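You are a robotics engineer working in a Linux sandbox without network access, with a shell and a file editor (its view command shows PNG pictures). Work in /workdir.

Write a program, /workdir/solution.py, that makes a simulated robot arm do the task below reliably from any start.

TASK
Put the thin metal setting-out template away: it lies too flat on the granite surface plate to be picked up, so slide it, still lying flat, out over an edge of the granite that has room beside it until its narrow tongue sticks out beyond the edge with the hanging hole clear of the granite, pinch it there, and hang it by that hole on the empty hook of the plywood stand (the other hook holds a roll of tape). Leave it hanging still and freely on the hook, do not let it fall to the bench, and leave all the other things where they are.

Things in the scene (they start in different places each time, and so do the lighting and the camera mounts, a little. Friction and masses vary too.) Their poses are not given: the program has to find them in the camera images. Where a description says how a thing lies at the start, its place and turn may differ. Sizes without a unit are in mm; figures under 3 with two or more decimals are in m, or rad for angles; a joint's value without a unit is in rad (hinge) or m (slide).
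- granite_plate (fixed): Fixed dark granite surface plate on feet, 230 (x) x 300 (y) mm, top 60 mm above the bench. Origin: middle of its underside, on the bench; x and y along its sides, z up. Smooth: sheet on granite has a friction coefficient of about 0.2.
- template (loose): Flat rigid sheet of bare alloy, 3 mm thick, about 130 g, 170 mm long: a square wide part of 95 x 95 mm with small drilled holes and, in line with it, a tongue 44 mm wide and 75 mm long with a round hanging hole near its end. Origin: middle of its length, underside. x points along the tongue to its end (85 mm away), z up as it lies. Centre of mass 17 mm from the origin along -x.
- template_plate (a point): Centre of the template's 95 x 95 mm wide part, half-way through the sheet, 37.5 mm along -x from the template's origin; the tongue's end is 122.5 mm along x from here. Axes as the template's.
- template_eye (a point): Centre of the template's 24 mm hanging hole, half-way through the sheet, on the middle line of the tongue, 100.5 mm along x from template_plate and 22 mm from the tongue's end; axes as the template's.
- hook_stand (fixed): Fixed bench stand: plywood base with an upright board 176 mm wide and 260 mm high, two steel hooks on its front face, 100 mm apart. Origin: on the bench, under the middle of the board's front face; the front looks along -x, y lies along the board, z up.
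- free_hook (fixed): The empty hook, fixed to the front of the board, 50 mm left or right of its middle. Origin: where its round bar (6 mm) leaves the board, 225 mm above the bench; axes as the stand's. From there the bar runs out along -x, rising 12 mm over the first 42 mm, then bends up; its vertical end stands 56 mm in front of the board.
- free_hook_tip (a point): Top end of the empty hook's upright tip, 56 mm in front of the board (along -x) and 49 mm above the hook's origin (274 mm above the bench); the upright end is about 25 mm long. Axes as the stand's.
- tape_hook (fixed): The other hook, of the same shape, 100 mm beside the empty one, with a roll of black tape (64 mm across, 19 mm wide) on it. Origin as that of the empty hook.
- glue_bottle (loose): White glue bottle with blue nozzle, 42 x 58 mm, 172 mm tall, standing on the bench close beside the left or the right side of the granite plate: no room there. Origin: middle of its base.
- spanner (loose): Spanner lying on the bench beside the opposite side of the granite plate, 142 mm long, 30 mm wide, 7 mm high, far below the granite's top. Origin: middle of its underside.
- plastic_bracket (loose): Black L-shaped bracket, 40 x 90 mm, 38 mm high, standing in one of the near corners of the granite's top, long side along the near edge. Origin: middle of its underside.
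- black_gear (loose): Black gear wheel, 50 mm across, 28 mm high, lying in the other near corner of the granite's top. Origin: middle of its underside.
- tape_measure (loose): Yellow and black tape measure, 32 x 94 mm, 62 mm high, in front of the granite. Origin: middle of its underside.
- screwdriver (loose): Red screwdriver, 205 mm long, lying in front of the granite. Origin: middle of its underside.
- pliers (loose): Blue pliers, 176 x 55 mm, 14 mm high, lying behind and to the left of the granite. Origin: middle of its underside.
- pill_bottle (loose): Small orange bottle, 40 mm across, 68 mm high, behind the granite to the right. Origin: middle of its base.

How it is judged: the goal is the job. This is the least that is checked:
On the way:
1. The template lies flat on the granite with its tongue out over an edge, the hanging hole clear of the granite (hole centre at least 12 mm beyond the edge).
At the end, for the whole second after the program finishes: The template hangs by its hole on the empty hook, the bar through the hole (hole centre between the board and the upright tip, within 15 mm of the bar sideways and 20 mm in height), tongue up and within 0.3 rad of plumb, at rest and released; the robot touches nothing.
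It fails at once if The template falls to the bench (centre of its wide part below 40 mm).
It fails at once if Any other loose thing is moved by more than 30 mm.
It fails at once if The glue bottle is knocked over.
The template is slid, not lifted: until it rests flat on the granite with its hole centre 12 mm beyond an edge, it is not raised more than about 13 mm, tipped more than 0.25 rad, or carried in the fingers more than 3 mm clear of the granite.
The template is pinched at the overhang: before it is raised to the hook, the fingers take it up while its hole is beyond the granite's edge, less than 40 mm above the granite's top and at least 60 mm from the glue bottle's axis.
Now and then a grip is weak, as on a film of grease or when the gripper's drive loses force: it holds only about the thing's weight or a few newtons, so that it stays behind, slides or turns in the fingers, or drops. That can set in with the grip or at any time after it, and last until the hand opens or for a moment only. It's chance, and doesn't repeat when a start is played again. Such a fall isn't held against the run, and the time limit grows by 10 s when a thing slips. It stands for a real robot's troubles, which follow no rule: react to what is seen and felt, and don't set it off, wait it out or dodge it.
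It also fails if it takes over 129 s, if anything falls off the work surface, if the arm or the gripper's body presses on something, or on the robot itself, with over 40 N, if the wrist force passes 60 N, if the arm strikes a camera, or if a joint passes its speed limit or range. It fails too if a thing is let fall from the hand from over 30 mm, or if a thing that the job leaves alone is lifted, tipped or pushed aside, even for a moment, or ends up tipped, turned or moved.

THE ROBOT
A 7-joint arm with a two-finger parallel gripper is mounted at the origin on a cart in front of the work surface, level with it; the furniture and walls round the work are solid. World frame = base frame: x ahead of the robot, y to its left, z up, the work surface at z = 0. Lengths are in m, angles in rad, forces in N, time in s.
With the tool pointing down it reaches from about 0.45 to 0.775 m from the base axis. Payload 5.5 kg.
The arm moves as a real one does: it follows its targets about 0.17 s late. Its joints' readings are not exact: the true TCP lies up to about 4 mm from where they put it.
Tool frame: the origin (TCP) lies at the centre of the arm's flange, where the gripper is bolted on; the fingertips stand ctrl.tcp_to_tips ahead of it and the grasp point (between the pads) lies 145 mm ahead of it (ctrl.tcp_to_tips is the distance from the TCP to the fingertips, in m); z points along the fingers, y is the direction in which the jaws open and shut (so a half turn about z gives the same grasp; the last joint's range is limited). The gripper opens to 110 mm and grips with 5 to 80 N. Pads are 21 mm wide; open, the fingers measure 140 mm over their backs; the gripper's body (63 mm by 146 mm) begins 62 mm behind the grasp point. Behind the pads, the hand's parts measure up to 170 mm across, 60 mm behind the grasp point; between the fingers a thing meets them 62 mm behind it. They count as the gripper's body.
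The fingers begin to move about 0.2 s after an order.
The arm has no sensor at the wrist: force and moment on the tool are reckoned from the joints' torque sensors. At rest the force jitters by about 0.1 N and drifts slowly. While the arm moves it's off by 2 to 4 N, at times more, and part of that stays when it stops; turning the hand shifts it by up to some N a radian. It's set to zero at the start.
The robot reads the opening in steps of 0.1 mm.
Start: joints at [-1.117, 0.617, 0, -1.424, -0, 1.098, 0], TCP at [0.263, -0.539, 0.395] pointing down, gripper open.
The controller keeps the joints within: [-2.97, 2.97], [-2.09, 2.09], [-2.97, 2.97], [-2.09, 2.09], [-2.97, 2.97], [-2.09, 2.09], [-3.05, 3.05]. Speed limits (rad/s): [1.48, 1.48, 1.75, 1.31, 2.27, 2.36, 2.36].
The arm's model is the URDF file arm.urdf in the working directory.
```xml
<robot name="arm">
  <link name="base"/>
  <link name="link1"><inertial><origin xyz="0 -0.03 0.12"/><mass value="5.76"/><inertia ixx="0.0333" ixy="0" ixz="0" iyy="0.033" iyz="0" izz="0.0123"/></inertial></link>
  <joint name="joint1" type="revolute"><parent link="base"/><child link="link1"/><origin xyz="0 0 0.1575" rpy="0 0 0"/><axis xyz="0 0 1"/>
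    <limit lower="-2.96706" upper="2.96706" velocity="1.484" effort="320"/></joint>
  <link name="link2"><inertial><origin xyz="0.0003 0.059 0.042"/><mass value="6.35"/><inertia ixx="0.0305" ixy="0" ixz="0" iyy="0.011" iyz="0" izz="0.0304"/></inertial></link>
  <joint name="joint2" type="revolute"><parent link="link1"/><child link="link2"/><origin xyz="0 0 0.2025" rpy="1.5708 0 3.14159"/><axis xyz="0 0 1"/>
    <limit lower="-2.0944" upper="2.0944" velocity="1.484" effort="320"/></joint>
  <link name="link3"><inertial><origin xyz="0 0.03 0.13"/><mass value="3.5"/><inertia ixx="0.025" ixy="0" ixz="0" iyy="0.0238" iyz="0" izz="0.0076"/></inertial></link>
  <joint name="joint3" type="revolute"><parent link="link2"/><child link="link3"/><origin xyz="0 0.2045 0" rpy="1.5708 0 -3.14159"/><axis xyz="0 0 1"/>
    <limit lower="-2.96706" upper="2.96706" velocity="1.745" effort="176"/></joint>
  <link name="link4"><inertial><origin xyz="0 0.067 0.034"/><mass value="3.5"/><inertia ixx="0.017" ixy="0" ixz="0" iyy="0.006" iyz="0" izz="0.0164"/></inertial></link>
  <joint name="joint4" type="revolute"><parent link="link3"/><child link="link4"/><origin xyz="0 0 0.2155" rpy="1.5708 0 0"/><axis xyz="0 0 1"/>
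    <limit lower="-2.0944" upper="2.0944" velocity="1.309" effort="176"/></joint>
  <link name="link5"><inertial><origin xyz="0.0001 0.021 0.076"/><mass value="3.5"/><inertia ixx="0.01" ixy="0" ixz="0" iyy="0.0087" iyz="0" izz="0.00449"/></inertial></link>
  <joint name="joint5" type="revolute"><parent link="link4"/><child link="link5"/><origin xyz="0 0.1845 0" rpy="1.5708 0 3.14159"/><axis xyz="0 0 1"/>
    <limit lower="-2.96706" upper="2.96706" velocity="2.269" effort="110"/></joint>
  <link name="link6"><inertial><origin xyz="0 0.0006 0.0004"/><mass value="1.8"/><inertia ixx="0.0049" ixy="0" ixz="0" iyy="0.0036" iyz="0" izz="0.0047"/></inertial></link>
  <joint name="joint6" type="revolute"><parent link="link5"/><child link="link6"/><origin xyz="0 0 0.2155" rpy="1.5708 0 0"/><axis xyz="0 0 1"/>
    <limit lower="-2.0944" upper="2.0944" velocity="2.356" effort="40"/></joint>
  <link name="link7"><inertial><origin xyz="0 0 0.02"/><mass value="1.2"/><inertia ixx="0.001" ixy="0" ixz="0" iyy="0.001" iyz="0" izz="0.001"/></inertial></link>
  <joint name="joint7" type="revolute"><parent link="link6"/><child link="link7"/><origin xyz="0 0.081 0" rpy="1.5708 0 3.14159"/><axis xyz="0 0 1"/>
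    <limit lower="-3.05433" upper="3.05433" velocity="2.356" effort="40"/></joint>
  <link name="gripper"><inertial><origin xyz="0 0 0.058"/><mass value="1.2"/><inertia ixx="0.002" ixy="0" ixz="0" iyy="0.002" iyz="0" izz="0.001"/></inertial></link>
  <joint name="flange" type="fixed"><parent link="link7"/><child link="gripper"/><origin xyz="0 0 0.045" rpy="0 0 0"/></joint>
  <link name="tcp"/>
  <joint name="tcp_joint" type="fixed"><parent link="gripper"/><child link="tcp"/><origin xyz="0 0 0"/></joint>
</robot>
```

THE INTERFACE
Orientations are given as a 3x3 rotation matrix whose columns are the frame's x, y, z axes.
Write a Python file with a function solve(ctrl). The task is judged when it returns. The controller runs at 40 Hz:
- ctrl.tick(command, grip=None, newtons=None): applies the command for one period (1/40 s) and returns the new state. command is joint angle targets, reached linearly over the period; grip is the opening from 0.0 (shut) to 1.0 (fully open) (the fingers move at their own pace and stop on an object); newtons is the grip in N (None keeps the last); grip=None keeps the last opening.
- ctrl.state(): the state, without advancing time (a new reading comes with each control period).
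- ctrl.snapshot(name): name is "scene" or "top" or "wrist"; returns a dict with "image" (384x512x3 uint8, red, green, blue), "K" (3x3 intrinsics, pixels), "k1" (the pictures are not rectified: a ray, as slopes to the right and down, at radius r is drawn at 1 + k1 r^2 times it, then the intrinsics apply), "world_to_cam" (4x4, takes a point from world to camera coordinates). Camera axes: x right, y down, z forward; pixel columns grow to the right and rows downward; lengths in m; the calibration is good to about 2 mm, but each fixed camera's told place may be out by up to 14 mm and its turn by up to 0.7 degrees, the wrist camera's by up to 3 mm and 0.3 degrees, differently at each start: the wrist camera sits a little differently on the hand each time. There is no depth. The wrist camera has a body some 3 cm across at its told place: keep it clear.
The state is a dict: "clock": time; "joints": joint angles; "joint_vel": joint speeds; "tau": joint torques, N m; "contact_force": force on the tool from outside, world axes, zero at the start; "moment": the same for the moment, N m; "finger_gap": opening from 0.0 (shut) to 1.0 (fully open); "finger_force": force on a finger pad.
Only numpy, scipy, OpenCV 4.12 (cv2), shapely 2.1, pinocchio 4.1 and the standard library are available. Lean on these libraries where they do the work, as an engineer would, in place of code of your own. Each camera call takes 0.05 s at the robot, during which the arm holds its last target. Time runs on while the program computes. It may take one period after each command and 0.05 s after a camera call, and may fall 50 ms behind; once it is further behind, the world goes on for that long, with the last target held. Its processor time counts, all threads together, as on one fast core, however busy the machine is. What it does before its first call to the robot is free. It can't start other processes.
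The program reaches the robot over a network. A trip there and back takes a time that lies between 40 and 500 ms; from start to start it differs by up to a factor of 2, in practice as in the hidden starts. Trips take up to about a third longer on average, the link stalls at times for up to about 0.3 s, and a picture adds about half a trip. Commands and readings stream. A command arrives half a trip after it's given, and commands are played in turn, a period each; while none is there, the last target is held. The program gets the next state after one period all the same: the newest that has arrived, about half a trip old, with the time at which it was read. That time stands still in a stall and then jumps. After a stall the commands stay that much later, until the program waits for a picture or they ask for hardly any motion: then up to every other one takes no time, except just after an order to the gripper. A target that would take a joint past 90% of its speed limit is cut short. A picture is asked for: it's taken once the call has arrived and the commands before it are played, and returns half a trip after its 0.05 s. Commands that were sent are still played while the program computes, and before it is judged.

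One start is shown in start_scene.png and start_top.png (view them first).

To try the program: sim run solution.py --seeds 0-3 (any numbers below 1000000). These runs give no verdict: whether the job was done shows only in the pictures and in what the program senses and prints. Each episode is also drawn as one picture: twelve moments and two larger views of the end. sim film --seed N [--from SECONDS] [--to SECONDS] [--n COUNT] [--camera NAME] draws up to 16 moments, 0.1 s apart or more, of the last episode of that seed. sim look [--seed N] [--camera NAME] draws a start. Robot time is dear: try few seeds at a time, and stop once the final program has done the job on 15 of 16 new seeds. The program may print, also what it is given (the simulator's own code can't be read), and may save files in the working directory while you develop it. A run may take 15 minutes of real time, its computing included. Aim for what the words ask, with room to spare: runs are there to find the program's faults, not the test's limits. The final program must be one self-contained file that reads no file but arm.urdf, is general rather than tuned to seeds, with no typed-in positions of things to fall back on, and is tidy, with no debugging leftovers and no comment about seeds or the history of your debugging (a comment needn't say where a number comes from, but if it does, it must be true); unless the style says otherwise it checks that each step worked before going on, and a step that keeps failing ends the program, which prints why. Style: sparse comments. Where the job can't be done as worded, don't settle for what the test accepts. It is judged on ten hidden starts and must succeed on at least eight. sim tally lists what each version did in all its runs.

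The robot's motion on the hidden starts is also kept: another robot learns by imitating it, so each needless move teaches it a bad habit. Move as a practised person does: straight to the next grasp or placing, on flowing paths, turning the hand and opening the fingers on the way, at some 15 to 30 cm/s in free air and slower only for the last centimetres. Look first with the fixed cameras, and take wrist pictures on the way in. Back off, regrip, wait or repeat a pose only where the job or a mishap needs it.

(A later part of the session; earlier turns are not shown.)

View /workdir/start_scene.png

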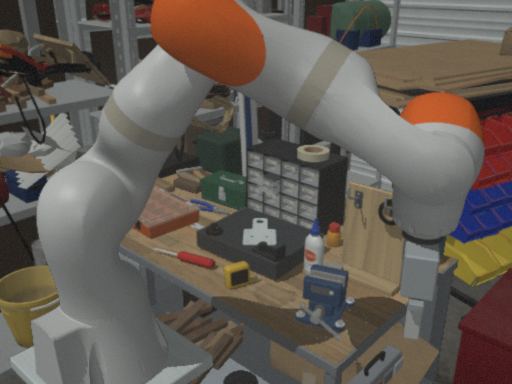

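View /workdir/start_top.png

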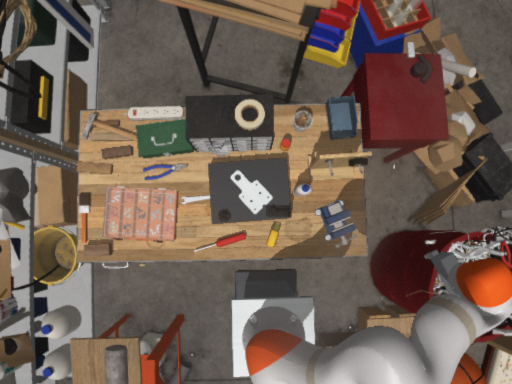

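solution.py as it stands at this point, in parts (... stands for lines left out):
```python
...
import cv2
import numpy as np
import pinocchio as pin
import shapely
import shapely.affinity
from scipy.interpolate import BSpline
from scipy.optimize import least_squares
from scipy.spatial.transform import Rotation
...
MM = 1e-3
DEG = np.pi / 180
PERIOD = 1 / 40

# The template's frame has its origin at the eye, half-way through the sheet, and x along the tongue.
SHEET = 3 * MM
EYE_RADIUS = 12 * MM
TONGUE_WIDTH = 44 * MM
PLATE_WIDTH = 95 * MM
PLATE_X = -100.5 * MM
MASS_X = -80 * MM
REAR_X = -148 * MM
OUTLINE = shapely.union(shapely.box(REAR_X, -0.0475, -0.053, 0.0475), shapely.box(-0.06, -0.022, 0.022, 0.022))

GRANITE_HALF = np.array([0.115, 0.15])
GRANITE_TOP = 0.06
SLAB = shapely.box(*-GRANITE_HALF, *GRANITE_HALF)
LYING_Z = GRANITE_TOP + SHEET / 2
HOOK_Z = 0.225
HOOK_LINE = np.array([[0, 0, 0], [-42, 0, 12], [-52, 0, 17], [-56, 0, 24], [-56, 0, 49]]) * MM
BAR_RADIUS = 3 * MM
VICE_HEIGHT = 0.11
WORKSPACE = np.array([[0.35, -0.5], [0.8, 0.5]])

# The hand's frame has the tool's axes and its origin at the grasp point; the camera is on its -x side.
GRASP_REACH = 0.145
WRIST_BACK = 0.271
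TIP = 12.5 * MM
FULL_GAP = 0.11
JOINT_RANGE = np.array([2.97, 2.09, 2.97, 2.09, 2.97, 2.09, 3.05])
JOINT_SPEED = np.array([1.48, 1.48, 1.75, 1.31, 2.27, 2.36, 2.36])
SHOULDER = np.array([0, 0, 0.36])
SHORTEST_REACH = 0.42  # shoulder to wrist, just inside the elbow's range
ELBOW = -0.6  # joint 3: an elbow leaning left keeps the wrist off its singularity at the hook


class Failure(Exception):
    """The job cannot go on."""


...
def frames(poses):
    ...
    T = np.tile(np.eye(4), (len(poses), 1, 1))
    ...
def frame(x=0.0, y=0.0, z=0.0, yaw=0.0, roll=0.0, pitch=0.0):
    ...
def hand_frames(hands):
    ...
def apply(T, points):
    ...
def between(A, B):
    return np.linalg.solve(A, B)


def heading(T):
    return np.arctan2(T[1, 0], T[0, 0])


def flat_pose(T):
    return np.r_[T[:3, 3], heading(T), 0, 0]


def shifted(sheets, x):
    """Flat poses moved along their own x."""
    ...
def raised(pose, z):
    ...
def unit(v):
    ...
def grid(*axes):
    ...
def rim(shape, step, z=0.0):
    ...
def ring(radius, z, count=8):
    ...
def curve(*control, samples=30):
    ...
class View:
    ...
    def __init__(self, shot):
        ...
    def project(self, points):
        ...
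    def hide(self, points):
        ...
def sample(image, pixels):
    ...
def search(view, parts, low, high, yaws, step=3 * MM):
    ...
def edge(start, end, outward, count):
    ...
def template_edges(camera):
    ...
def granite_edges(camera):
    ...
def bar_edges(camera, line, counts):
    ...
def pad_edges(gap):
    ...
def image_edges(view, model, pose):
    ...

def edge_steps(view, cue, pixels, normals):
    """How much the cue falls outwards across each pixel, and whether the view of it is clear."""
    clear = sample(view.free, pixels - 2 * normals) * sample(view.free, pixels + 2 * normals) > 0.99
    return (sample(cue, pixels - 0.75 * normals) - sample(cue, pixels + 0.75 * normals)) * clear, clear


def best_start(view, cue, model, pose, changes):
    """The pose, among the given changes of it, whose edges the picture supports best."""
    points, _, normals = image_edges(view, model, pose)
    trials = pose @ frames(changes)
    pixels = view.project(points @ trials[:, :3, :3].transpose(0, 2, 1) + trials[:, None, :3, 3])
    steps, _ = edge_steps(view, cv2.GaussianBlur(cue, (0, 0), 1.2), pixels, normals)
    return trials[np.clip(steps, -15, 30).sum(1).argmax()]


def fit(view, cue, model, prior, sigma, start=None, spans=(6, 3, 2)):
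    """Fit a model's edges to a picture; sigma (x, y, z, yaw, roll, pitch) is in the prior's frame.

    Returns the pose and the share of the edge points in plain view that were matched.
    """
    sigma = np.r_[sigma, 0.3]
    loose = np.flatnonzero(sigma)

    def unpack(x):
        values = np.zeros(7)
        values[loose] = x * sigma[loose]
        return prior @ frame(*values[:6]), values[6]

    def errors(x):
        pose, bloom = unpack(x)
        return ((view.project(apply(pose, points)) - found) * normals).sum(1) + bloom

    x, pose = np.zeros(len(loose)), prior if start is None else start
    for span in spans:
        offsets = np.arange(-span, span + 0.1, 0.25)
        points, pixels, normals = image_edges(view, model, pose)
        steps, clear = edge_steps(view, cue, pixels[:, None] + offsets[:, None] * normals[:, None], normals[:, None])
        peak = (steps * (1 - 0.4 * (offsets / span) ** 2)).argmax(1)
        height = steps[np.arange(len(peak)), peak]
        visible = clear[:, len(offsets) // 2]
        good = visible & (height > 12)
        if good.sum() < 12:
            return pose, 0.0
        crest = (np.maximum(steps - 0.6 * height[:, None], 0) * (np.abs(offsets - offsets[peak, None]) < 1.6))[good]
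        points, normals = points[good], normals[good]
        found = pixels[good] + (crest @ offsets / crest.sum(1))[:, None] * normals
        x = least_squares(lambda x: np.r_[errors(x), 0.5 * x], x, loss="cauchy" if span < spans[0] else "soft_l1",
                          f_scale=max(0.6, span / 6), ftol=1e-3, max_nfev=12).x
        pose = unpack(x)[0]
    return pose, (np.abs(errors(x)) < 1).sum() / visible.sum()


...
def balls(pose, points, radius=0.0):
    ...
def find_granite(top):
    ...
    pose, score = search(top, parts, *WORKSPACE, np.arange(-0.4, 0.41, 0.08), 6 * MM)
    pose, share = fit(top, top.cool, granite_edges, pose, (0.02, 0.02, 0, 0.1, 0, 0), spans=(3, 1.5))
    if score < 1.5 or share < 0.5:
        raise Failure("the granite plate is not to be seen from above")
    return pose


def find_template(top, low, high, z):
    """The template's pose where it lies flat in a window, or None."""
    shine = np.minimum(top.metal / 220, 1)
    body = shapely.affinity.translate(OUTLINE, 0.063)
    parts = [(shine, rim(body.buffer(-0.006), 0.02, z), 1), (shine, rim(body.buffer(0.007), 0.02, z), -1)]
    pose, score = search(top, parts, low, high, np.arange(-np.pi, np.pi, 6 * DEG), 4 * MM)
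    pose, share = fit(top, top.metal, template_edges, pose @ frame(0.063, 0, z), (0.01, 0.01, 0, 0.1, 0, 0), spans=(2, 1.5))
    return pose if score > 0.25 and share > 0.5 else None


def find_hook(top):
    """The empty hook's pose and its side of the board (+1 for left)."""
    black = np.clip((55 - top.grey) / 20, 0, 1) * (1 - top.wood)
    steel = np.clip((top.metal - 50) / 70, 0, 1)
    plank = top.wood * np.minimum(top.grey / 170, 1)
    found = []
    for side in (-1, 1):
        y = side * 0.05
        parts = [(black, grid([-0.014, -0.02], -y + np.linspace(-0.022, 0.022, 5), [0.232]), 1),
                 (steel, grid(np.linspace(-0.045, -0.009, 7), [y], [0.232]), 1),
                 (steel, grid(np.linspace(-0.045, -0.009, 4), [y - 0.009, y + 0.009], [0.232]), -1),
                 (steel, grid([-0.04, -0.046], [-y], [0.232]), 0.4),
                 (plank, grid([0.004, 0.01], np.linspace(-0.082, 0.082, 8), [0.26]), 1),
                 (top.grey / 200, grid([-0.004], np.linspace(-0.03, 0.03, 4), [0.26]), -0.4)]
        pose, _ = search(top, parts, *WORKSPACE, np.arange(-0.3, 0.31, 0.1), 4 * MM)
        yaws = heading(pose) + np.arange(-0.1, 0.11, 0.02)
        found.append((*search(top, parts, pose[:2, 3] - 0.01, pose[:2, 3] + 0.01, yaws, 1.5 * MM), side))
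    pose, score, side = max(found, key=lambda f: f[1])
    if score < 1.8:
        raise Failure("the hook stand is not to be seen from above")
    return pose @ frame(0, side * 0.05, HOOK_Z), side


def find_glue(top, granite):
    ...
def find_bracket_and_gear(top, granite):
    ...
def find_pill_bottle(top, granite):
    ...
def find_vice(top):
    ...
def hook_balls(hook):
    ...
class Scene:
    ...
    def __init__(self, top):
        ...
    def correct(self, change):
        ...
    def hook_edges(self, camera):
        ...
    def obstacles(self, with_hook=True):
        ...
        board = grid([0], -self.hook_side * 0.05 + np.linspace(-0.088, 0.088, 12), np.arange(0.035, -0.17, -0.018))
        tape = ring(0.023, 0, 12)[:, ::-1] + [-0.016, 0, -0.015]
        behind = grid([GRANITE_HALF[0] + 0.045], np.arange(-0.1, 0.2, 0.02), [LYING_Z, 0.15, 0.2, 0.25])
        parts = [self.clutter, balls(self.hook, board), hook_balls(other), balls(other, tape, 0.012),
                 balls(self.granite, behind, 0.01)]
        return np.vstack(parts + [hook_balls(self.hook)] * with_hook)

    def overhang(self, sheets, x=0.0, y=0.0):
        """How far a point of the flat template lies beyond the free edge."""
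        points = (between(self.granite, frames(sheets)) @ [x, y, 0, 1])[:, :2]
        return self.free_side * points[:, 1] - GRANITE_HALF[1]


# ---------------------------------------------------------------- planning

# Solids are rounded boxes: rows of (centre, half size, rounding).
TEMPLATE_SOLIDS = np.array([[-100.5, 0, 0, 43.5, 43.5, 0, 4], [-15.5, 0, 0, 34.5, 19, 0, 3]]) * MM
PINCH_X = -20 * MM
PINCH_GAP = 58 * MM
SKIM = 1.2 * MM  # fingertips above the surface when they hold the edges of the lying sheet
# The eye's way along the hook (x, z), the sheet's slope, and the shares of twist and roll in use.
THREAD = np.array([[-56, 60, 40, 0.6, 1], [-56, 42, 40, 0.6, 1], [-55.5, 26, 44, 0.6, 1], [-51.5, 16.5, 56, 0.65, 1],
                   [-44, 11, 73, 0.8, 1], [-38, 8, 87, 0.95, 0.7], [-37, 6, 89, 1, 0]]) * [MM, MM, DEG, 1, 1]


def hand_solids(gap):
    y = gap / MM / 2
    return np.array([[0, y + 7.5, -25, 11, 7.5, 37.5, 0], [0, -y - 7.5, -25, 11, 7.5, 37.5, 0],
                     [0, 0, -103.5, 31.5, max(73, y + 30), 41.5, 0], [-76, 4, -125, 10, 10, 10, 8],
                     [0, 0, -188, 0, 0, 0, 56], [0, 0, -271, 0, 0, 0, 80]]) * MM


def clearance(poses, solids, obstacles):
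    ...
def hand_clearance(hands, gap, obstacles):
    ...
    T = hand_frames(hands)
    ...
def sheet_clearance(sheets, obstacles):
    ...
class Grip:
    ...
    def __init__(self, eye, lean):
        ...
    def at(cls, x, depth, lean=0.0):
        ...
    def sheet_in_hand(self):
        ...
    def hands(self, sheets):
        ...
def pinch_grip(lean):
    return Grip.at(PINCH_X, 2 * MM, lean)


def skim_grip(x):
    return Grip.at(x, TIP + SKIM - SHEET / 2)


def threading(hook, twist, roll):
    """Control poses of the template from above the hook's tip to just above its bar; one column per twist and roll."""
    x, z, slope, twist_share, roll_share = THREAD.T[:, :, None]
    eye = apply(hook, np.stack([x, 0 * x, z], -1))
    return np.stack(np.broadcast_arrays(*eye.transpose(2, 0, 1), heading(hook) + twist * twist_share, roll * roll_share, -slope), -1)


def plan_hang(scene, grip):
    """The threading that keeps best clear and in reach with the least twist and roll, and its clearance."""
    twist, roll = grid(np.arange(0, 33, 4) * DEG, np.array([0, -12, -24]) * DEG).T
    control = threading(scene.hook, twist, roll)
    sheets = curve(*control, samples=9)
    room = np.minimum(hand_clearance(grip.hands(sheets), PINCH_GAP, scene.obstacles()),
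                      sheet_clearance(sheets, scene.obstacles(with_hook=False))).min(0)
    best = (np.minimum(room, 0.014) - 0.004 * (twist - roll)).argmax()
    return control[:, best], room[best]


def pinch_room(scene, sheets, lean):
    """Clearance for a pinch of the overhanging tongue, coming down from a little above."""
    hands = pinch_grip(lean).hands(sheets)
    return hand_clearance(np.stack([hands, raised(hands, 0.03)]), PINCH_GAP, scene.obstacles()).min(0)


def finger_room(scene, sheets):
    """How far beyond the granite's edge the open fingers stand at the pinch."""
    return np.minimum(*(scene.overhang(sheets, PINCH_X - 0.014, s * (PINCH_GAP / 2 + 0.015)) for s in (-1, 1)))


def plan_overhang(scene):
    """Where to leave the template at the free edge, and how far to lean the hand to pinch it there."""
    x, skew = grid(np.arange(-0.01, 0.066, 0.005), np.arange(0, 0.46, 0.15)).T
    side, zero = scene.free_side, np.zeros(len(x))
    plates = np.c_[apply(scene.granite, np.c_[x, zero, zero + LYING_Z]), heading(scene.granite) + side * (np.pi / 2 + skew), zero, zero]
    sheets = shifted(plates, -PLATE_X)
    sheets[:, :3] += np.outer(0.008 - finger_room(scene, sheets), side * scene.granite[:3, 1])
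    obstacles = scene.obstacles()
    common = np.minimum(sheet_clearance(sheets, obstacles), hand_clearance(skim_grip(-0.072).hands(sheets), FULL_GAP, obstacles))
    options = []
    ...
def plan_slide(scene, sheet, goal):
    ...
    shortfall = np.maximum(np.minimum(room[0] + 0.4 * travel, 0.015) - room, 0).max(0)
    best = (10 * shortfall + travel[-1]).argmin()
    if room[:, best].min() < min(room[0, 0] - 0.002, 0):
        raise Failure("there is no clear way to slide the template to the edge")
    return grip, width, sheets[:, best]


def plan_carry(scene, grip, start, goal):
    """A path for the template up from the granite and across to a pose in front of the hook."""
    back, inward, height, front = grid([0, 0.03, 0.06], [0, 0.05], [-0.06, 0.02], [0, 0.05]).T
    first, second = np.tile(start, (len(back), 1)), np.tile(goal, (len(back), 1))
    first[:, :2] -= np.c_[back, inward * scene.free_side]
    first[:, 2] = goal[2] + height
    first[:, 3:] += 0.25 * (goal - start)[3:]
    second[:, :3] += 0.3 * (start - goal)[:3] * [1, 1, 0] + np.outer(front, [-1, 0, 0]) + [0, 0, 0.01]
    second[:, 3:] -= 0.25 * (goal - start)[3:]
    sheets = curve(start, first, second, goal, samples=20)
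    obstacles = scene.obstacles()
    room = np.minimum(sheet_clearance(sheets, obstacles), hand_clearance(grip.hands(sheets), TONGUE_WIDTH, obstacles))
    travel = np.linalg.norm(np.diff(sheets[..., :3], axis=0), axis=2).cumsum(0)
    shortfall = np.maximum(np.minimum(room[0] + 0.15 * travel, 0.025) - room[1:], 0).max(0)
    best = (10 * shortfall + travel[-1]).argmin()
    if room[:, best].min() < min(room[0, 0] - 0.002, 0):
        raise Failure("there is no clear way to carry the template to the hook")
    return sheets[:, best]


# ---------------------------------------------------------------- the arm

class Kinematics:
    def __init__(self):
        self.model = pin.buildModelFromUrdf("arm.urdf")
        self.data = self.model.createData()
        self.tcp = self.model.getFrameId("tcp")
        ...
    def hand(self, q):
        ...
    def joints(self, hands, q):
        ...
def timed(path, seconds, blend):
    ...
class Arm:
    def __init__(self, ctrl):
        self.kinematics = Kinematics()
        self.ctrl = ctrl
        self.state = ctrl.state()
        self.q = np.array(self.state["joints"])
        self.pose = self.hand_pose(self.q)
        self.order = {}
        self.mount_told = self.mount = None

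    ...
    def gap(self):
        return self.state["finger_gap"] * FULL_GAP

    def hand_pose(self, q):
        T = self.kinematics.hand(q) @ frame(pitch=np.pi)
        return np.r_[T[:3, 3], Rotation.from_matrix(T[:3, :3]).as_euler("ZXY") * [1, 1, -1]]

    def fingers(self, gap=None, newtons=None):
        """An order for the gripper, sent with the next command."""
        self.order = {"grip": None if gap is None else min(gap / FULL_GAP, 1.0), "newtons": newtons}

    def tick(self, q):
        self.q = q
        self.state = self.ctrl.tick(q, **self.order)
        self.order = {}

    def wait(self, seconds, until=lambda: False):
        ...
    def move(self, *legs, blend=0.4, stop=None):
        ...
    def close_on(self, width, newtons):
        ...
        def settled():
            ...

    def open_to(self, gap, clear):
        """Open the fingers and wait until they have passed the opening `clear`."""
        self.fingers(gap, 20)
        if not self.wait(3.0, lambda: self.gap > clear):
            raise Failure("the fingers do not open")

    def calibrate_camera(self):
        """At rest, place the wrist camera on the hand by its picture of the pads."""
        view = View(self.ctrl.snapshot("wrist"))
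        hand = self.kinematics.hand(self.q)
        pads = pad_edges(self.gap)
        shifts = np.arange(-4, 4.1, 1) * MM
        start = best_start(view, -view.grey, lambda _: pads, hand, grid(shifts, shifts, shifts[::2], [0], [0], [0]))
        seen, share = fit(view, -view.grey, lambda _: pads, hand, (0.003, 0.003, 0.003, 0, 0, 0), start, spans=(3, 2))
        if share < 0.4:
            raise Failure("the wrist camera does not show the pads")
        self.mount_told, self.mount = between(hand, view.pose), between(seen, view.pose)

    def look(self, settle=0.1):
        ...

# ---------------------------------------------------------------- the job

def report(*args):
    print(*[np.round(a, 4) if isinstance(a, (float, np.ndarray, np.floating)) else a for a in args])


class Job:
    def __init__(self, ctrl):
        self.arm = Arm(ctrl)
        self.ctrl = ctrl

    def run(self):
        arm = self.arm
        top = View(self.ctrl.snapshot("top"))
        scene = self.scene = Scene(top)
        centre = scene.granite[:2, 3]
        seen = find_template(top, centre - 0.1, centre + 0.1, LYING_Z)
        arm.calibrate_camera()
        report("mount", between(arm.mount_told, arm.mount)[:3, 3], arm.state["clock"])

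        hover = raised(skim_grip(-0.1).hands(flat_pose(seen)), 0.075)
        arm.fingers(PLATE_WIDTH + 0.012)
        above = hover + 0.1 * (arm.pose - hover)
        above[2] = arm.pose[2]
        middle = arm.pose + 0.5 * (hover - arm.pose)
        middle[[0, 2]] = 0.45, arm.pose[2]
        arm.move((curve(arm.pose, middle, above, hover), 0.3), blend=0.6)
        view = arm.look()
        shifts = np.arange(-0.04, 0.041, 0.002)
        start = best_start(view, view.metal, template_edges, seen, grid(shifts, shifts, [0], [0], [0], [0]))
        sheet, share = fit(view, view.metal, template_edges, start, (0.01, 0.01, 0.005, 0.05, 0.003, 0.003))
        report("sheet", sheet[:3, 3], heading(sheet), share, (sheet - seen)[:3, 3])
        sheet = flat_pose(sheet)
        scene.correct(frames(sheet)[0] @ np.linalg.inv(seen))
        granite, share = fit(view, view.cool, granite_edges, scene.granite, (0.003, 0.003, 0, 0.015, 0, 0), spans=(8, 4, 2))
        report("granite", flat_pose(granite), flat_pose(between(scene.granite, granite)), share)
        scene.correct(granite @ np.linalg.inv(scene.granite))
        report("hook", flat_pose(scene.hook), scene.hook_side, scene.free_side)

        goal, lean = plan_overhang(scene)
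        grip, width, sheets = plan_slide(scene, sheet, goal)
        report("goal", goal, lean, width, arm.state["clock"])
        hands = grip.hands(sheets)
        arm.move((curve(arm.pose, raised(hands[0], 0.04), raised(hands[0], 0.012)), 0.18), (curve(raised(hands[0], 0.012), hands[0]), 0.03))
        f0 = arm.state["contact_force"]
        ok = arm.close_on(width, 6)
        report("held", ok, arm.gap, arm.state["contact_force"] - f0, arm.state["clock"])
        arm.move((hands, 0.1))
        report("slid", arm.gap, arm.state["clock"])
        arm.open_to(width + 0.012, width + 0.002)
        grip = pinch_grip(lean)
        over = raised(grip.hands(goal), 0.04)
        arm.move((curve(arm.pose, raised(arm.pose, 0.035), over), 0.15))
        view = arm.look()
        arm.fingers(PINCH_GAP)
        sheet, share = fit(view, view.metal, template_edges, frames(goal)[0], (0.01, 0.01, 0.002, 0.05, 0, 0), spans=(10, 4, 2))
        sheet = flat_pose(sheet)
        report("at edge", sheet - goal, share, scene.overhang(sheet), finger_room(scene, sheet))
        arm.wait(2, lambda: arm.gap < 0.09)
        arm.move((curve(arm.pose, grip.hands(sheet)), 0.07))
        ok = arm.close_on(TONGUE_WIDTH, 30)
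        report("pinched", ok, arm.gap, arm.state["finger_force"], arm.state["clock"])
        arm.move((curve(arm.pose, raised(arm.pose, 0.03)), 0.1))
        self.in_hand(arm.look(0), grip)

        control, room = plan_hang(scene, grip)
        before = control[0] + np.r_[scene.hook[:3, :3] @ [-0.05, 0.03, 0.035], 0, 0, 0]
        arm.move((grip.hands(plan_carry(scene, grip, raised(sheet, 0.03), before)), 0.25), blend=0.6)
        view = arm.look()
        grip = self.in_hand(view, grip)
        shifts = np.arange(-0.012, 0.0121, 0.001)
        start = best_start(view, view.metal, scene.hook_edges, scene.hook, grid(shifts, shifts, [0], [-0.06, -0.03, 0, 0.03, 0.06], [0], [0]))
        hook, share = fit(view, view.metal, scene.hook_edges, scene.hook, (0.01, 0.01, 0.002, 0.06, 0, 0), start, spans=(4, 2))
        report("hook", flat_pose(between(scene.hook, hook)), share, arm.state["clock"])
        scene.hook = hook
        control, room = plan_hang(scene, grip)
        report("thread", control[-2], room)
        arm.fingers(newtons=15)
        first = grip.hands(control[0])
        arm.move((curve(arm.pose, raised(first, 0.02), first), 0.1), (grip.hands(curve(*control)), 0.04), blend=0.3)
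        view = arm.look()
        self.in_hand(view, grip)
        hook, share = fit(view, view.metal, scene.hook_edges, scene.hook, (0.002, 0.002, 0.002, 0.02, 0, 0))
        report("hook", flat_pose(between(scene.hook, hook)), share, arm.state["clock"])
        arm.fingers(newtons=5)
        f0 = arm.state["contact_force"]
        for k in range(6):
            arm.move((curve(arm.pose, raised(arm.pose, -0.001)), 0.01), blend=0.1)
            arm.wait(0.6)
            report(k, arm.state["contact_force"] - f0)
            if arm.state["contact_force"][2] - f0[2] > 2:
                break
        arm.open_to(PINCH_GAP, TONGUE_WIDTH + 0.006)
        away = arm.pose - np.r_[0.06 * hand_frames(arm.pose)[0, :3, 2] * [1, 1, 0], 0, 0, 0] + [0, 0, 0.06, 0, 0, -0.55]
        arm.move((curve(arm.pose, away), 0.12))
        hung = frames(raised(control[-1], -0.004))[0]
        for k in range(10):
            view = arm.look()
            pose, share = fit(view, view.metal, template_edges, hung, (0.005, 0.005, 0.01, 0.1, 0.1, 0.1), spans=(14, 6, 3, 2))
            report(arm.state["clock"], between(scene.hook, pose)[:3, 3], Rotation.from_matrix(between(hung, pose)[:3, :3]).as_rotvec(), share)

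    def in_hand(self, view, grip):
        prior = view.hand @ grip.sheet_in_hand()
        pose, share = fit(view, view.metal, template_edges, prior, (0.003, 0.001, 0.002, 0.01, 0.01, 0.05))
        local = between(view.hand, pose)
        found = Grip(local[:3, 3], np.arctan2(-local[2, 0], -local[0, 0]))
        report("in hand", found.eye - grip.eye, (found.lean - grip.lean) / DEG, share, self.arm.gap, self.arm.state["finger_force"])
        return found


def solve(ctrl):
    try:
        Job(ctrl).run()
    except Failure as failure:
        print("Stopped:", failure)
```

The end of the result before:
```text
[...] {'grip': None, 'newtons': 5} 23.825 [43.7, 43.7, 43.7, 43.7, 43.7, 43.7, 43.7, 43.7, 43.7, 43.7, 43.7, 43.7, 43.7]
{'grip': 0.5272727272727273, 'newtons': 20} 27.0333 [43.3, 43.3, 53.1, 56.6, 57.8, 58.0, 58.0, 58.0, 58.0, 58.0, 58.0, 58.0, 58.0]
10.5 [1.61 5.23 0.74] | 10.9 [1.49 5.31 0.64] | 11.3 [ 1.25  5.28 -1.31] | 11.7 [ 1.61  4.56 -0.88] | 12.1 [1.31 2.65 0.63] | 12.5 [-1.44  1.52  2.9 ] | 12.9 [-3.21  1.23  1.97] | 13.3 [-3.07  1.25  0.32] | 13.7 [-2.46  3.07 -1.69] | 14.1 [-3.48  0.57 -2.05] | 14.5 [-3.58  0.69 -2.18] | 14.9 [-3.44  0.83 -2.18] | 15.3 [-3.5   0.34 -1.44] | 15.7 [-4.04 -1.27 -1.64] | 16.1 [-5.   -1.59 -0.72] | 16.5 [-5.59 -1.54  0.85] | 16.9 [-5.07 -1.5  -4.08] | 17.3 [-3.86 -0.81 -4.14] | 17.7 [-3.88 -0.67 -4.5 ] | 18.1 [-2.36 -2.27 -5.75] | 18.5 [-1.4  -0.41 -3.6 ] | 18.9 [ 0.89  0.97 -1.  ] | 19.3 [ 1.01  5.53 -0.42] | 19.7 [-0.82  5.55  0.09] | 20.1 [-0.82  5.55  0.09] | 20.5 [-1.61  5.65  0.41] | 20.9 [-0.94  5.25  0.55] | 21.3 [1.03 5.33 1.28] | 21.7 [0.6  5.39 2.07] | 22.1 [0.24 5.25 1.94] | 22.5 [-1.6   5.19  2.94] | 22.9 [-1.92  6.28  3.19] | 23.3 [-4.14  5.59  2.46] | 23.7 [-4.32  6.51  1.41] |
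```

```bash
cd /workdir; python - <<'E'
s=open('solution.py').read()
def rep(a,b):
    global s
    assert s.count(a)==1,(s.count(a),a)
    s=s.replace(a,b)
def block(a,b,new):
    global s
    i=s.index(a); j=s.index(b,i) if b else len(s)
    s=s[:i]+new+s[j:]
rep("HOOK_LINE = np.array([[0, 0, 0], [-42, 0, 12], [-52, 0, 17], [-56, 0, 24], [-56, 0, 49]]) * MM",
    "HOOK_LINE = np.array([[-4, 0, 1.1], [-42, 0, 12], [-50.5, 0, 16], [-56, 0, 25], [-56, 0, 45.5]]) * MM\nBAR_SLOPE = 12 / 42")
rep("MASS_X = -80 * MM\n","")
rep('''        x = least_squares(lambda x: np.r_[errors(x), 0.5 * x], x, loss="cauchy" if span < spans[0] else "soft_l1",
                          f_scale=max(0.6, span / 6), ftol=1e-3, max_nfev=12).x
''','''        x = least_squares(residuals, x, args=(max(0.6, span / 3),), method="lm", ftol=1e-3, max_nfev=80).x
''')
rep('''    x, pose = np.zeros(len(loose)), prior if start is None else start
''','''    def residuals(x, scale):
        e = errors(x) / scale
        return np.r_[scale * np.sign(e) * np.sqrt(np.log1p(e ** 2)), 0.5 * x]

    pose = prior if start is None else start
    x = pose_of(between(prior, pose), 0)[loose] / sigma[loose]
''')
rep('''def flat_pose(T):''','''def pose_of(T, *more):
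    return np.r_[T[:3, 3], Rotation.from_matrix(T[:3, :3]).as_euler("ZXY"), more]


def flat_pose(T):''')
block("def best_start","def fit(",'''def best_start(view, cue, model, trials):
    """The pose among similar trials (4x4) whose edges the picture supports best."""
    points, _, normals = image_edges(view, model, trials[len(trials) // 2])
    pixels = view.project(points @ trials[:, :3, :3].transpose(0, 2, 1) + trials[:, None, :3, 3])
    steps, _ = edge_steps(view, cv2.GaussianBlur(cue, (0, 0), 1.2), pixels, normals)
    return trials[np.clip(steps, -15, 30).sum(1).argmax()]


''')
rep('''start = best_start(view, -view.grey, lambda _: pads, hand, grid(shifts, shifts, shifts[::2], [0], [0], [0]))''',
    '''start = best_start(view, -view.grey, lambda _: pads, hand @ frames(grid(shifts, shifts, shifts[::2], [0], [0], [0])))''')
rep("shifts = np.arange(-4, 4.1, 1) * MM","shifts = np.arange(-6, 6.1, 1) * MM")
block("def find_template","def find_hook",'''def find_template(view, low, high, z):
    """The template's pose where it lies flat in a window, or None."""
    shine = np.minimum(view.metal / 220, 1) * view.free
    body = shapely.affinity.translate(OUTLINE, 0.063)
    parts = [(shine, rim(body.buffer(-0.006), 0.02, z), 1), (shine, rim(body.buffer(0.007), 0.02, z), -1)]
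    pose, score = search(view, parts, low, high, np.arange(-np.pi, np.pi, 6 * DEG), 4 * MM)
    span = 2 + 0.006 * view.K[0, 0] / (view.pose[2, 3] - z)
    pose, share = fit(view, view.metal, template_edges, pose @ frame(0.063, 0, z), (0.01, 0.01, 0, 0.1, 0, 0), spans=(span, span / 2, 2))
    return pose if score > 0.15 and share > 0.5 else None


def refine_template(view, guess, slack):
    """The pose of the template lying flat within `slack` of a guess, or None."""
    shifts = np.arange(-slack, slack + MM, 2 * MM)
    start = best_start(view, view.metal, template_edges, guess @ frames(grid(shifts, shifts, [0], [0], [0], [0])))
    pose, share = fit(view, view.metal, template_edges, start, (0.01, 0.01, 0.004, 0.05, 0.003, 0.003), spans=(8, 4, 2))
    report("  refine", share, flat_pose(between(guess, pose)))
    return pose if share > 0.6 else None


def find_held(view, grip):
    """The template's pose in the fingers, allowing for some turning and sliding, or None."""
    turn, slide = grid(np.arange(-24, 25, 3) * DEG, np.arange(-12, 13, 2) * MM).T
    changes = np.c_[PINCH_X + (slide - PINCH_X) * np.cos(turn), 0 * turn, (PINCH_X - slide) * np.sin(turn), 0 * turn, 0 * turn, turn]
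    start = best_start(view, view.metal, template_edges, view.hand @ grip.sheet_in_hand() @ frames(changes))
    pose, share = fit(view, view.metal, template_edges, start, (0.003, 0.001, 0.002, 0.01, 0.01, 0.04))
    report("  held", share, pose_of(between(view.hand @ grip.sheet_in_hand(), pose)) / [MM, MM, MM, DEG, DEG, DEG])
    return pose if share > 0.5 else None


def find_hanging(view, hook):
    """The template's pose on the hook's bar, or None."""
    x, twist, roll, swing = grid(np.arange(-0.044, -0.003, 0.002), np.arange(-0.45, 0.46, 0.15), [-0.06, 0, 0.06], [-0.1, 0, 0.1]).T
    trials = hook @ frames(np.c_[x, 0 * x, seat_height(x), twist, roll, swing - np.pi / 2])
    start = best_start(view, view.metal, template_edges, trials)
    pose, share = fit(view, view.metal, template_edges, start, (0.003, 0.003, 0.003, 0.05, 0.1, 0.05))
    report("  hanging", share, between(hook, pose)[:3, 3], between(hook, pose)[:3, 0])
    return pose if share > 0.5 and on_hook(pose, hook) else None


def seat_height(x):
    """Height of the eye in the hook's frame when the template hangs at x on the bar."""
    return (SHEET / 2 - x) * BAR_SLOPE + BAR_RADIUS - EYE_RADIUS


def on_hook(sheet, hook):
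    local = between(hook, sheet)
    x, y, z = local[:3, 3]
    return -0.05 < x < 0.003 and abs(y) < 0.008 and -0.005 < z - seat_height(x) < 0.016 and local[2, 0] > np.cos(0.3)


''')
rep('''    def overhang(self''','''    def all_obstacles(self):
        """The obstacles, and the granite as well."""
        slab = np.vstack([rim(SLAB, 0.015, GRANITE_TOP), grid(*(np.arange(0.02 - h, h, 0.03) for h in GRANITE_HALF), [GRANITE_TOP])])
        return np.vstack([self.obstacles(), balls(self.granite, slab)])

    def overhang(self''')
block("# The eye's way along","def hand_solids",'''# The eye's way down the hook (x, z), the sheet's slope, and the share of the final twist in use.
THREAD = np.array([[-56, 58, 40, 0.6], [-56, 42, 40, 0.6], [-55.5, 26, 44, 0.6], [-50.5, 16, 56, 0.65], [-43, 10.5, 73, 0.8]]) * [MM, MM, DEG, 1]


''')
block("def threading","def pinch_room",'''def threading(hook, twist, roll):
    """Control poses of the template from above the hook's tip to its seat on the bar, for each twist and roll."""
    seat = -0.026 - 0.026 * np.sin(twist)
    steps = [(x, z, slope, share * twist, roll) for x, z, slope, share in THREAD]
    steps += [(seat - 0.002, seat_height(seat) + 0.005, 87 * DEG, twist, 0.6 * roll), (seat, seat_height(seat), 89 * DEG, twist, 0)]
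    control = []
    for step in steps:
        x, z, slope, yaw, tilt = np.broadcast_arrays(*step)
        control.append(np.c_[apply(hook, np.c_[x, 0 * x, z]), heading(hook) + yaw, tilt, -slope])
    return np.array(control)


def plan_hang(scene, grip):
    """The threading that keeps best clear and in reach with the least twist and roll, and its clearance."""
    twist, roll = grid(np.arange(0, 33, 4) * DEG, np.array([0, -12, -24]) * DEG).T
    control = threading(scene.hook, twist, roll)
    sheets = curve(*control, samples=11)
    room = np.minimum(hand_clearance(grip.hands(sheets), PINCH_GAP, scene.obstacles()),
                      sheet_clearance(sheets, scene.obstacles(with_hook=False))).min(0)
    best = (np.minimum(room, 0.012) - 0.004 * (twist - roll)).argmax()
    return control[:, best], room[best]


def plan_retreat(scene, hand):
    """The open hand's way back and up from the hook, to where the camera sees the whole template."""
    back, bulge, dip = grid([0.04, 0.06], [-0.012, 0, 0.012], [0.45, 0.6]).T
    goals = hand + np.c_[-back * np.cos(hand[3]), -back * np.sin(hand[3]), 0 * back + 0.06, 0 * back, 0 * back, -dip]
    middles = (hand + goals) / 2 + np.outer(bulge, [1, 0, 1, 0, 0, 0])
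    hands = curve(hand, middles, goals, samples=12)
    room = hand_clearance(hands[1:], PINCH_GAP, scene.obstacles())
    return hands[:, (np.minimum(room, 0.012).sum(0) - 0.01 * np.abs(bulge)).argmax()]


''')
block("def plan_carry","# ---------------------------------------------------------------- the arm",'''def plan_way(scene, start, goal, room_of, margin=0.025):
    """The shortest of several arched paths between two poses that keeps a margin in room_of(poses, obstacles)."""
    level, a, b = grid([0, 0.18, 0.26, 0.34], range(3), range(3)).T

    def via(pose, choice, rise):
        sidesteps = 0.05 * np.array([[0, 0], [-1, 0], unit(scene.granite[:2, 3] - pose[:2])])
        return np.c_[pose[:2] + sidesteps[choice.astype(int)], np.maximum(level, pose[2] + rise)]

    points = curve(start[:3], via(start, a, 0), via(goal + 0.15 * (start - goal) * [1, 1, 0, 0, 0, 0], b, 0.01), goal[:3], samples=22)
    travel = np.linalg.norm(np.diff(points, axis=0, prepend=points[:1]), axis=2).cumsum(0)
    share = (1 - np.cos(np.pi * travel / travel[-1]))[..., None] / 2
    poses = np.concatenate([points, start[3:] + share * (goal - start)[3:]], -1)
    room = room_of(poses, scene.all_obstacles())
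    wanted = np.minimum(np.minimum(room[0] + 0.15 * travel, room[-1] + 0.15 * (travel[-1] - travel)), margin)
    best = (10 * np.maximum(wanted - room, 0).max(0) + travel[-1]).argmin()
    report("  way", level[best], a[best], b[best], room[:, best].min(), room[[0, -1], best])
    if room[:, best].min() < min(room[0, 0], room[-1, 0], 0) - 0.002:
        raise Failure("there is no clear way for the hand")
    return poses[:, best]


def plan_lay_down(scene, sheet, lean):
    """Hand poses that stand a dangling template on its rear edge and swing it down flat at the overhang."""
    slope, length = np.linspace(np.pi / 2, 0, 20), PINCH_X - REAR_X
    end = raised(pinch_grip(lean).hands(sheet), 2 * MM)
    options = []
    for most in np.array([40, 30, 20]) * DEG:
        hands = shifted(np.tile(end, (len(slope), 1)), length * (np.cos(slope) - 1))
        hands[:, 2] += (length - 3 * MM) * np.sin(slope)
        hands[:, 5] = -np.interp(slope, [20 * DEG, 65 * DEG], [lean, most])
        options.append(hands)
    return max(options, key=lambda hands: min(hand_clearance(hands, TONGUE_WIDTH, scene.obstacles()).min(), 0.006))


''')
rep('''        T = self.kinematics.hand(q) @ frame(pitch=np.pi)
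        return np.r_[T[:3, 3], Rotation.from_matrix(T[:3, :3]).as_euler("ZXY") * [1, 1, -1]]
''','''        return pose_of(self.kinematics.hand(q) @ frame(pitch=np.pi)) * [1, 1, 1, 1, 1, -1]
''')
rep('''        self.order = {}
        self.mount_told''','''        self.order, self.trail = None, []
        self.mount_told''')
block("    def fingers(self","    def calibrate_camera",'''    @property
    def force(self):
        return self.state["contact_force"]

    def holds(self, width):
        return abs(self.gap - width) < 0.003

    def fingers(self, gap=None, newtons=None, delay=0.0):
        """An order for the gripper, sent along with the arm's commands."""
        self.order = round(delay / PERIOD), {"grip": None if gap is None else min(gap / FULL_GAP, 1.0), "newtons": newtons}

    def tick(self, q):
        ticks, order = self.order or (0, {})
        self.order = (ticks - 1, order) if ticks else None
        self.q, self.state = q, self.ctrl.tick(q, **({} if ticks else order))

    def wait(self, seconds, until=lambda: False):
        for _ in range(round(seconds / PERIOD)):
            self.tick(self.q)
            if until():
                return True
        return False

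    def play(self, commands, holding=None):
        """Stream joint targets, braking on a knock or when what is held is lost; True if played to the end."""
        self.trail, calm = [self.q], self.force
        for q in commands:
            self.tick(q)
            self.trail.append(q)
            knocked = np.linalg.norm(self.force - calm) > KNOCK
            if knocked or holding and not self.holds(holding):
                step = q - self.trail[-2]
                for share in np.linspace(0.85, 0, 7):
                    self.tick(self.q + share * step)
                    self.trail.append(self.q)
                if knocked:
                    raise Failure("the hand has run into something")
                return False
        return True

    def move(self, *legs, blend=0.4, holding=None):
        """Follow legs of (hand poses, speed) as one flowing motion."""
        hands = np.vstack([self.pose] + [path for path, _ in legs])
        speeds = np.concatenate([np.full(len(path), speed) for path, speed in legs])
        steps = np.diff(hands, axis=0)
        lengths = np.maximum(np.linalg.norm(steps[:, :3], axis=1), 0.06 * np.linalg.norm(steps[:, 3:], axis=1))
        done = self.play(timed(self.kinematics.joints(hands, self.q), lengths / speeds, blend), holding)
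        self.pose = hands[-1] if done else self.hand_pose(self.q)
        return done

    def retrace(self):
        self.play(self.trail[::-1])
        self.pose = self.hand_pose(self.q)

    def descend(self, hand):
        """Come straight down onto a pose from above it, slowly for the last centimetre."""
        near = raised(hand, 0.01)
        self.move((curve(self.pose, raised(hand, 0.65 * (self.pose[2] - hand[2])), near), 0.16), (curve(near, hand), 0.035))

    def close_on(self, width, newtons):
        """Close the fingers; True if they come to rest on something of that width."""
        self.fingers(0.0, newtons)
        readings = []

        def settled():
            readings.append((self.state["clock"], self.gap))
            recent = {clock: gap for clock, gap in readings if clock > readings[-1][0] - 0.07}
            return self.gap < width - 0.004 or self.holds(width) and len(recent) > 1 and np.ptp(list(recent.values())) < 0.0003

        self.wait(2.0, settled)
        return self.holds(width)

    def open_to(self, gap):
        self.fingers(gap, 20)
        if not self.wait(3.0, lambda: self.gap > gap - 0.005):
            raise Failure("the fingers do not open")

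''')
rep("ELBOW = -0.6","KNOCK = 35.0  # N\nELBOW = -0.6")
block("class Job:",None,'''class Job:
    def __init__(self, ctrl):
        self.arm = Arm(ctrl)
        self.ctrl = ctrl
        self.home = self.arm.pose
        self.scene = self.overhang = self.lean = None

    def run(self):
        sheet = self.survey()
        for _ in range(5):
            if sheet[2] > GRANITE_TOP / 2:
                sheet, grip = self.bring_to_edge(sheet), pinch_grip(self.lean)
            else:
                grip = skim_grip(PINCH_X)
            if not self.take_up(sheet, grip):
                print("The template did not come up squarely; taking it again.")
                sheet = self.let_go(sheet, grip)
            elif self.hang(raised(sheet, TRIAL_LIFT), grip):
                print("The template hangs still on the empty hook.")
                return
            elif self.arm.holds(TONGUE_WIDTH):
                print("The template has moved in the fingers; laying it down to take it again.")
                sheet = self.lay_down(grip)
            else:
                print("The template has dropped; looking for it.")
                sheet = self.find_fallen()
        raise Failure("the template keeps slipping")

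    def go(self, hand, gap, margin=0.025):
        self.arm.fingers(gap, 20)
        way = plan_way(self.scene, self.arm.pose, hand, lambda hands, obstacles: hand_clearance(hands, gap, obstacles), margin)
        self.arm.move((way, 0.3), blend=0.6)

    def hover(self, seen):
        """Go above the template as the top camera shows it, and find it with the wrist camera."""
        gap = PLATE_WIDTH + 0.012
        hands = np.array([raised(skim_grip(-0.085).hands(flat_pose(seen)), z) for z in (0.075, 0.12, 0.18, 0.26)])
        self.go(hands[np.minimum(hand_clearance(hands, gap, self.scene.all_obstacles()), 0.02).argmax()], gap, margin=0.045)
        for _ in range(2):
            view = self.arm.look()
            sheet = refine_template(view, seen, 0.04)
            if sheet is not None:
                return view, flat_pose(sheet)
        raise Failure("the wrist camera does not show the template lying flat")

    def survey(self):
        """Find everything from above, then tie that picture to the arm by one from the wrist."""
        top = View(self.ctrl.snapshot("top"))
        scene = self.scene = Scene(top)
        seen = find_template(top, scene.granite[:2, 3] - 0.1, scene.granite[:2, 3] + 0.1, LYING_Z)
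        if seen is None:
            raise Failure("the template is not to be seen on the granite")
        self.arm.calibrate_camera()
        view, sheet = self.hover(seen)
        scene.correct(frames(sheet)[0] @ np.linalg.inv(seen))
        granite, share = fit(view, view.cool, granite_edges, scene.granite, (0.002, 0.002, 0, 0.012, 0, 0), spans=(8, 4, 2))
        if share > 0.3:
            scene.correct(granite @ np.linalg.inv(scene.granite))
        self.overhang, self.lean = plan_overhang(scene)
        report("survey", share, flat_pose(scene.granite), flat_pose(scene.hook), scene.hook_side, self.overhang, self.lean, self.arm.state["clock"])
        return sheet

    def hold_edges(self, hand, width, newtons):
        """Close on the edges of the lying sheet, the fingertips just clear of what it lies on."""
        arm = self.arm
        arm.descend(hand)
        free = arm.force[2]
        for _ in range(4):
            held = arm.close_on(width, newtons)
            pressing = arm.force[2] - free > 6
            report("edges", held, arm.force[2] - free, arm.state["clock"])
            if held and not pressing:
                return
            if not pressing:
                arm.open_to(width + 0.012)
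            arm.move((curve(arm.pose, raised(arm.pose, (0.8 if pressing else -1.2) * MM)), 0.01), blend=0.1)
            arm.wait(0.8 * pressing)
        raise Failure("the fingertips do not find the template's edges")

    def bring_to_edge(self, sheet):
        """Slide the template until its tongue stands out over the free edge with room for the pinch."""
        arm, scene = self.arm, self.scene
        for slides in range(4):
            report("room", finger_room(scene, sheet), pinch_room(scene, sheet[None], self.lean), arm.state["clock"])
            if finger_room(scene, sheet)[0] > 0.003 and pinch_room(scene, sheet[None], self.lean)[0] > 0:
                return sheet
            if slides == 3:
                raise Failure("the template does not follow the fingers to the edge")
            goal = np.r_[self.overhang[:2], sheet[2], self.overhang[3:]]
            grip, width, sheets = plan_slide(scene, sheet, goal)
            hands = grip.hands(sheets)
            arm.fingers(width + 0.012)
            self.hold_edges(hands[0], width, 6)
            # Sinking a little on the way keeps the sheet's weight on the granite.
            hands[:, 2] = arm.pose[2] - np.minimum(np.arange(len(hands)), 3) * 0.1 * MM
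            arm.move((hands, 0.11))
            sheet = self.let_go(goal, pinch_grip(self.lean), width)

    def let_go(self, sheet, grip, width=TONGUE_WIDTH):
        """Release the lying template, rise to above the pinch, and see where it lies."""
        arm = self.arm
        arm.open_to(width + 0.013)
        arm.fingers(PINCH_GAP, delay=0.3)
        arm.move((curve(arm.pose, raised(arm.pose, 0.04), raised(grip.hands(sheet), 0.04)), 0.15))
        view = arm.look()
        pose = refine_template(view, frames(sheet)[0], 0.012)
        if pose is None:
            pose = find_template(view, sheet[:2] - 0.12, sheet[:2] + 0.12, sheet[2])
        return self.find_fallen() if pose is None else np.r_[pose[:2, 3], sheet[2], heading(pose), 0, 0]

    def check_grip(self, view, grip):
        """The grip as the picture shows it, or None if the template has slipped."""
        pose = find_held(view, grip) if self.arm.holds(TONGUE_WIDTH) else None
        if pose is None:
            return None
        local = between(view.hand, pose)
        seen = Grip(local[:3, 3], np.arctan2(-local[2, 0], -local[0, 0]))
        return seen if abs(seen.lean - grip.lean) < 6 * DEG and np.linalg.norm(seen.eye - grip.eye) < 0.005 else None

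    def take_up(self, sheet, grip):
        """Pinch the tongue and lift a little; if the template does not follow, set it back."""
        arm = self.arm
        arm.fingers(PINCH_GAP)
        if sheet[2] < GRANITE_TOP / 2:
            if hand_clearance(grip.hands(sheet), PINCH_GAP, self.scene.all_obstacles()) < 0:
                raise Failure("the template has fallen where the hand cannot reach it")
            self.hold_edges(grip.hands(sheet), TONGUE_WIDTH, 40)
        else:
            arm.descend(grip.hands(sheet))
            if not arm.close_on(TONGUE_WIDTH, 40):
                return False
        arm.move((curve(arm.pose, raised(arm.pose, TRIAL_LIFT)), 0.12), blend=0.3)
        report("lifted", arm.gap, arm.state["finger_force"], arm.state["clock"])
        if self.check_grip(arm.look(), grip):
            return True
        if arm.holds(TONGUE_WIDTH):
            arm.retrace()
        return False

    def find_hook(self, view):
        scene = self.scene
        shifts, yaws = np.arange(-12, 12.1, 1.2) * MM, np.linspace(-0.08, 0.08, 5)
        start = best_start(view, view.metal, scene.hook_edges, scene.hook @ frames(grid(shifts, shifts, [0], yaws, [0], [0])))
        hook, share = fit(view, view.metal, scene.hook_edges, scene.hook, (0.01, 0.01, 0.002, 0.06, 0, 0), start, spans=(4, 3, 2))
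        report("hook", share, flat_pose(between(scene.hook, hook)), self.arm.state["clock"])
        if share < 0.4:
            raise Failure("the wrist camera does not show the empty hook")
        scene.hook = hook

    def hang(self, sheet, grip):
        """Carry the template to the hook, thread it on and let go; False if it slips on the way."""
        arm, scene = self.arm, self.scene

        def room_of(sheets, obstacles):
            return np.minimum(sheet_clearance(sheets, obstacles), hand_clearance(grip.hands(sheets), TONGUE_WIDTH, obstacles))

        before = plan_hang(scene, grip)[0][0] + np.r_[scene.hook[:3, :3] @ [-0.04, 0.025, 0.04], 0, 0, 0]
        if not arm.move((grip.hands(plan_way(scene, sheet, before, room_of)), 0.25), blend=0.6, holding=TONGUE_WIDTH):
            return False
        view = arm.look()
        grip = self.check_grip(view, grip)
        if grip is None:
            return False
        self.find_hook(view)
        control, room = plan_hang(scene, grip)
        report("thread", room, control[-1, 3] - heading(scene.hook), control[0, 4])
        if room < -0.002:
            raise Failure("there is no room to hang the template")
        above = grip.hands(control[0])
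        arm.fingers(newtons=12)
        arm.move((curve(arm.pose, raised(above, 0.02), above), 0.12), (grip.hands(curve(*control)), 0.045), blend=0.3, holding=TONGUE_WIDTH)
        pose = find_held(arm.look(), grip) if arm.holds(TONGUE_WIDTH) else None
        report("seated", arm.gap, arm.state["clock"], pose is not None and between(scene.hook, pose)[:3, 3])
        if pose is not None and on_hook(pose, scene.hook):
            arm.open_to(PINCH_GAP)
            arm.move((plan_retreat(scene, arm.pose), 0.15))
        else:
            if not arm.holds(TONGUE_WIDTH):
                arm.open_to(PINCH_GAP)
            arm.retrace()
            if arm.holds(TONGUE_WIDTH):
                return False
        return self.hangs_still()

    def hangs_still(self):
        """Watch the template until it is at rest on the hook; False if it is not there."""
        corners, misses = [], 0
        for pause in np.tile([0.1, 0.05, 0.2], 20):
            pose = find_hanging(self.arm.look(pause), self.scene.hook)
            if pose is None:
                misses += 1
                if misses == 4 and not corners:
                    return False
                continue
            corners.append(apply(pose, grid([REAR_X], [-PLATE_WIDTH / 2, PLATE_WIDTH / 2], [0])))
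            report("  still", np.ptp(corners[-3:], axis=0).max(), self.arm.state["clock"])
            if len(corners) > 2 and np.ptp(corners[-3:], axis=0).max() < 0.001:
                return True
        raise Failure("the template is on the hook but does not come to rest")

    def lay_down(self, grip):
        """Put the template, however it has turned in the fingers, back at the overhang."""
        arm = self.arm

        def room_of(hands, obstacles):
            dangling = raised(hands * [1, 1, 1, 1, 0, 0], -PINCH_X) - [0, 0, 0, 0, 0, np.pi / 2]
            level = clearance(hand_frames(hands) @ pinch_grip(45 * DEG).sheet_in_hand(), TEMPLATE_SOLIDS, obstacles)
            return np.minimum.reduce([hand_clearance(hands, TONGUE_WIDTH, obstacles), sheet_clearance(dangling, obstacles),
                                      level.reshape(hands.shape[:-1])])

        arc = plan_lay_down(self.scene, self.overhang, self.lean)
        above = raised(arc[0], 0.025)
        if arm.move((plan_way(self.scene, arm.pose, above, room_of), 0.2), blend=0.6, holding=TONGUE_WIDTH):
            arm.fingers(newtons=5)
            if arm.move((curve(above, arc[0]), 0.05), (arc, 0.08), holding=TONGUE_WIDTH):
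                return self.let_go(self.overhang, pinch_grip(self.lean))
        return self.find_fallen()

    def find_fallen(self):
        """Clear the top camera's view, and find the template on the granite or on the bench."""
        scene = self.scene
        self.go(self.home, PINCH_GAP)
        top = View(self.ctrl.snapshot("top"))
        top.pose = scene.top_error @ top.pose
        seen = find_template(top, scene.granite[:2, 3] - 0.14, scene.granite[:2, 3] + 0.14, scene.granite[2, 3] + LYING_Z)
        if seen is None or not SLAB.contains(shapely.Point(apply(between(scene.granite, seen), [-0.08, 0, 0])[:2])):
            seen = find_template(top, *WORKSPACE, scene.granite[2, 3] + SHEET / 2)
        if seen is None:
            raise Failure("the fallen template is not to be seen lying flat")
        return self.hover(seen)[1]


def solve(ctrl):
    try:
        Job(ctrl).run()
    except Failure as failure:
        print("Stopped:", failure)
''')
rep("PINCH_GAP = 58 * MM\n","PINCH_GAP = 58 * MM\nTRIAL_LIFT = 30 * MM\n")
open('solution.py','w').write(s)
E
cat solution.py touch.py wrap.py > dev.py; sim run dev.py --seeds 0
```

```text
seed 0: ran (7.18 s, 0.32 s of it while the program computed)
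  peaks (forces smoothed over 0.04 s; joint_speed as a share of its limit): {'wrist_N': 1.98, 'joint_speed': 0.51}
  printed:
      way 0.26 0.0 0.0 0.0495 [0.05 0.05]
      refine 0.5145 [-0.006  0.006  0.     0.     0.     0.   ]
      refine 0.5 [-0.006  0.006  0.     0.     0.     0.   ]
    Stopped: the wrist camera does not show the template lying flat
    saved data/r756164.pkl
seed 0 drawn, picture: /workdir/pics/film_16_0.png
1 run
```

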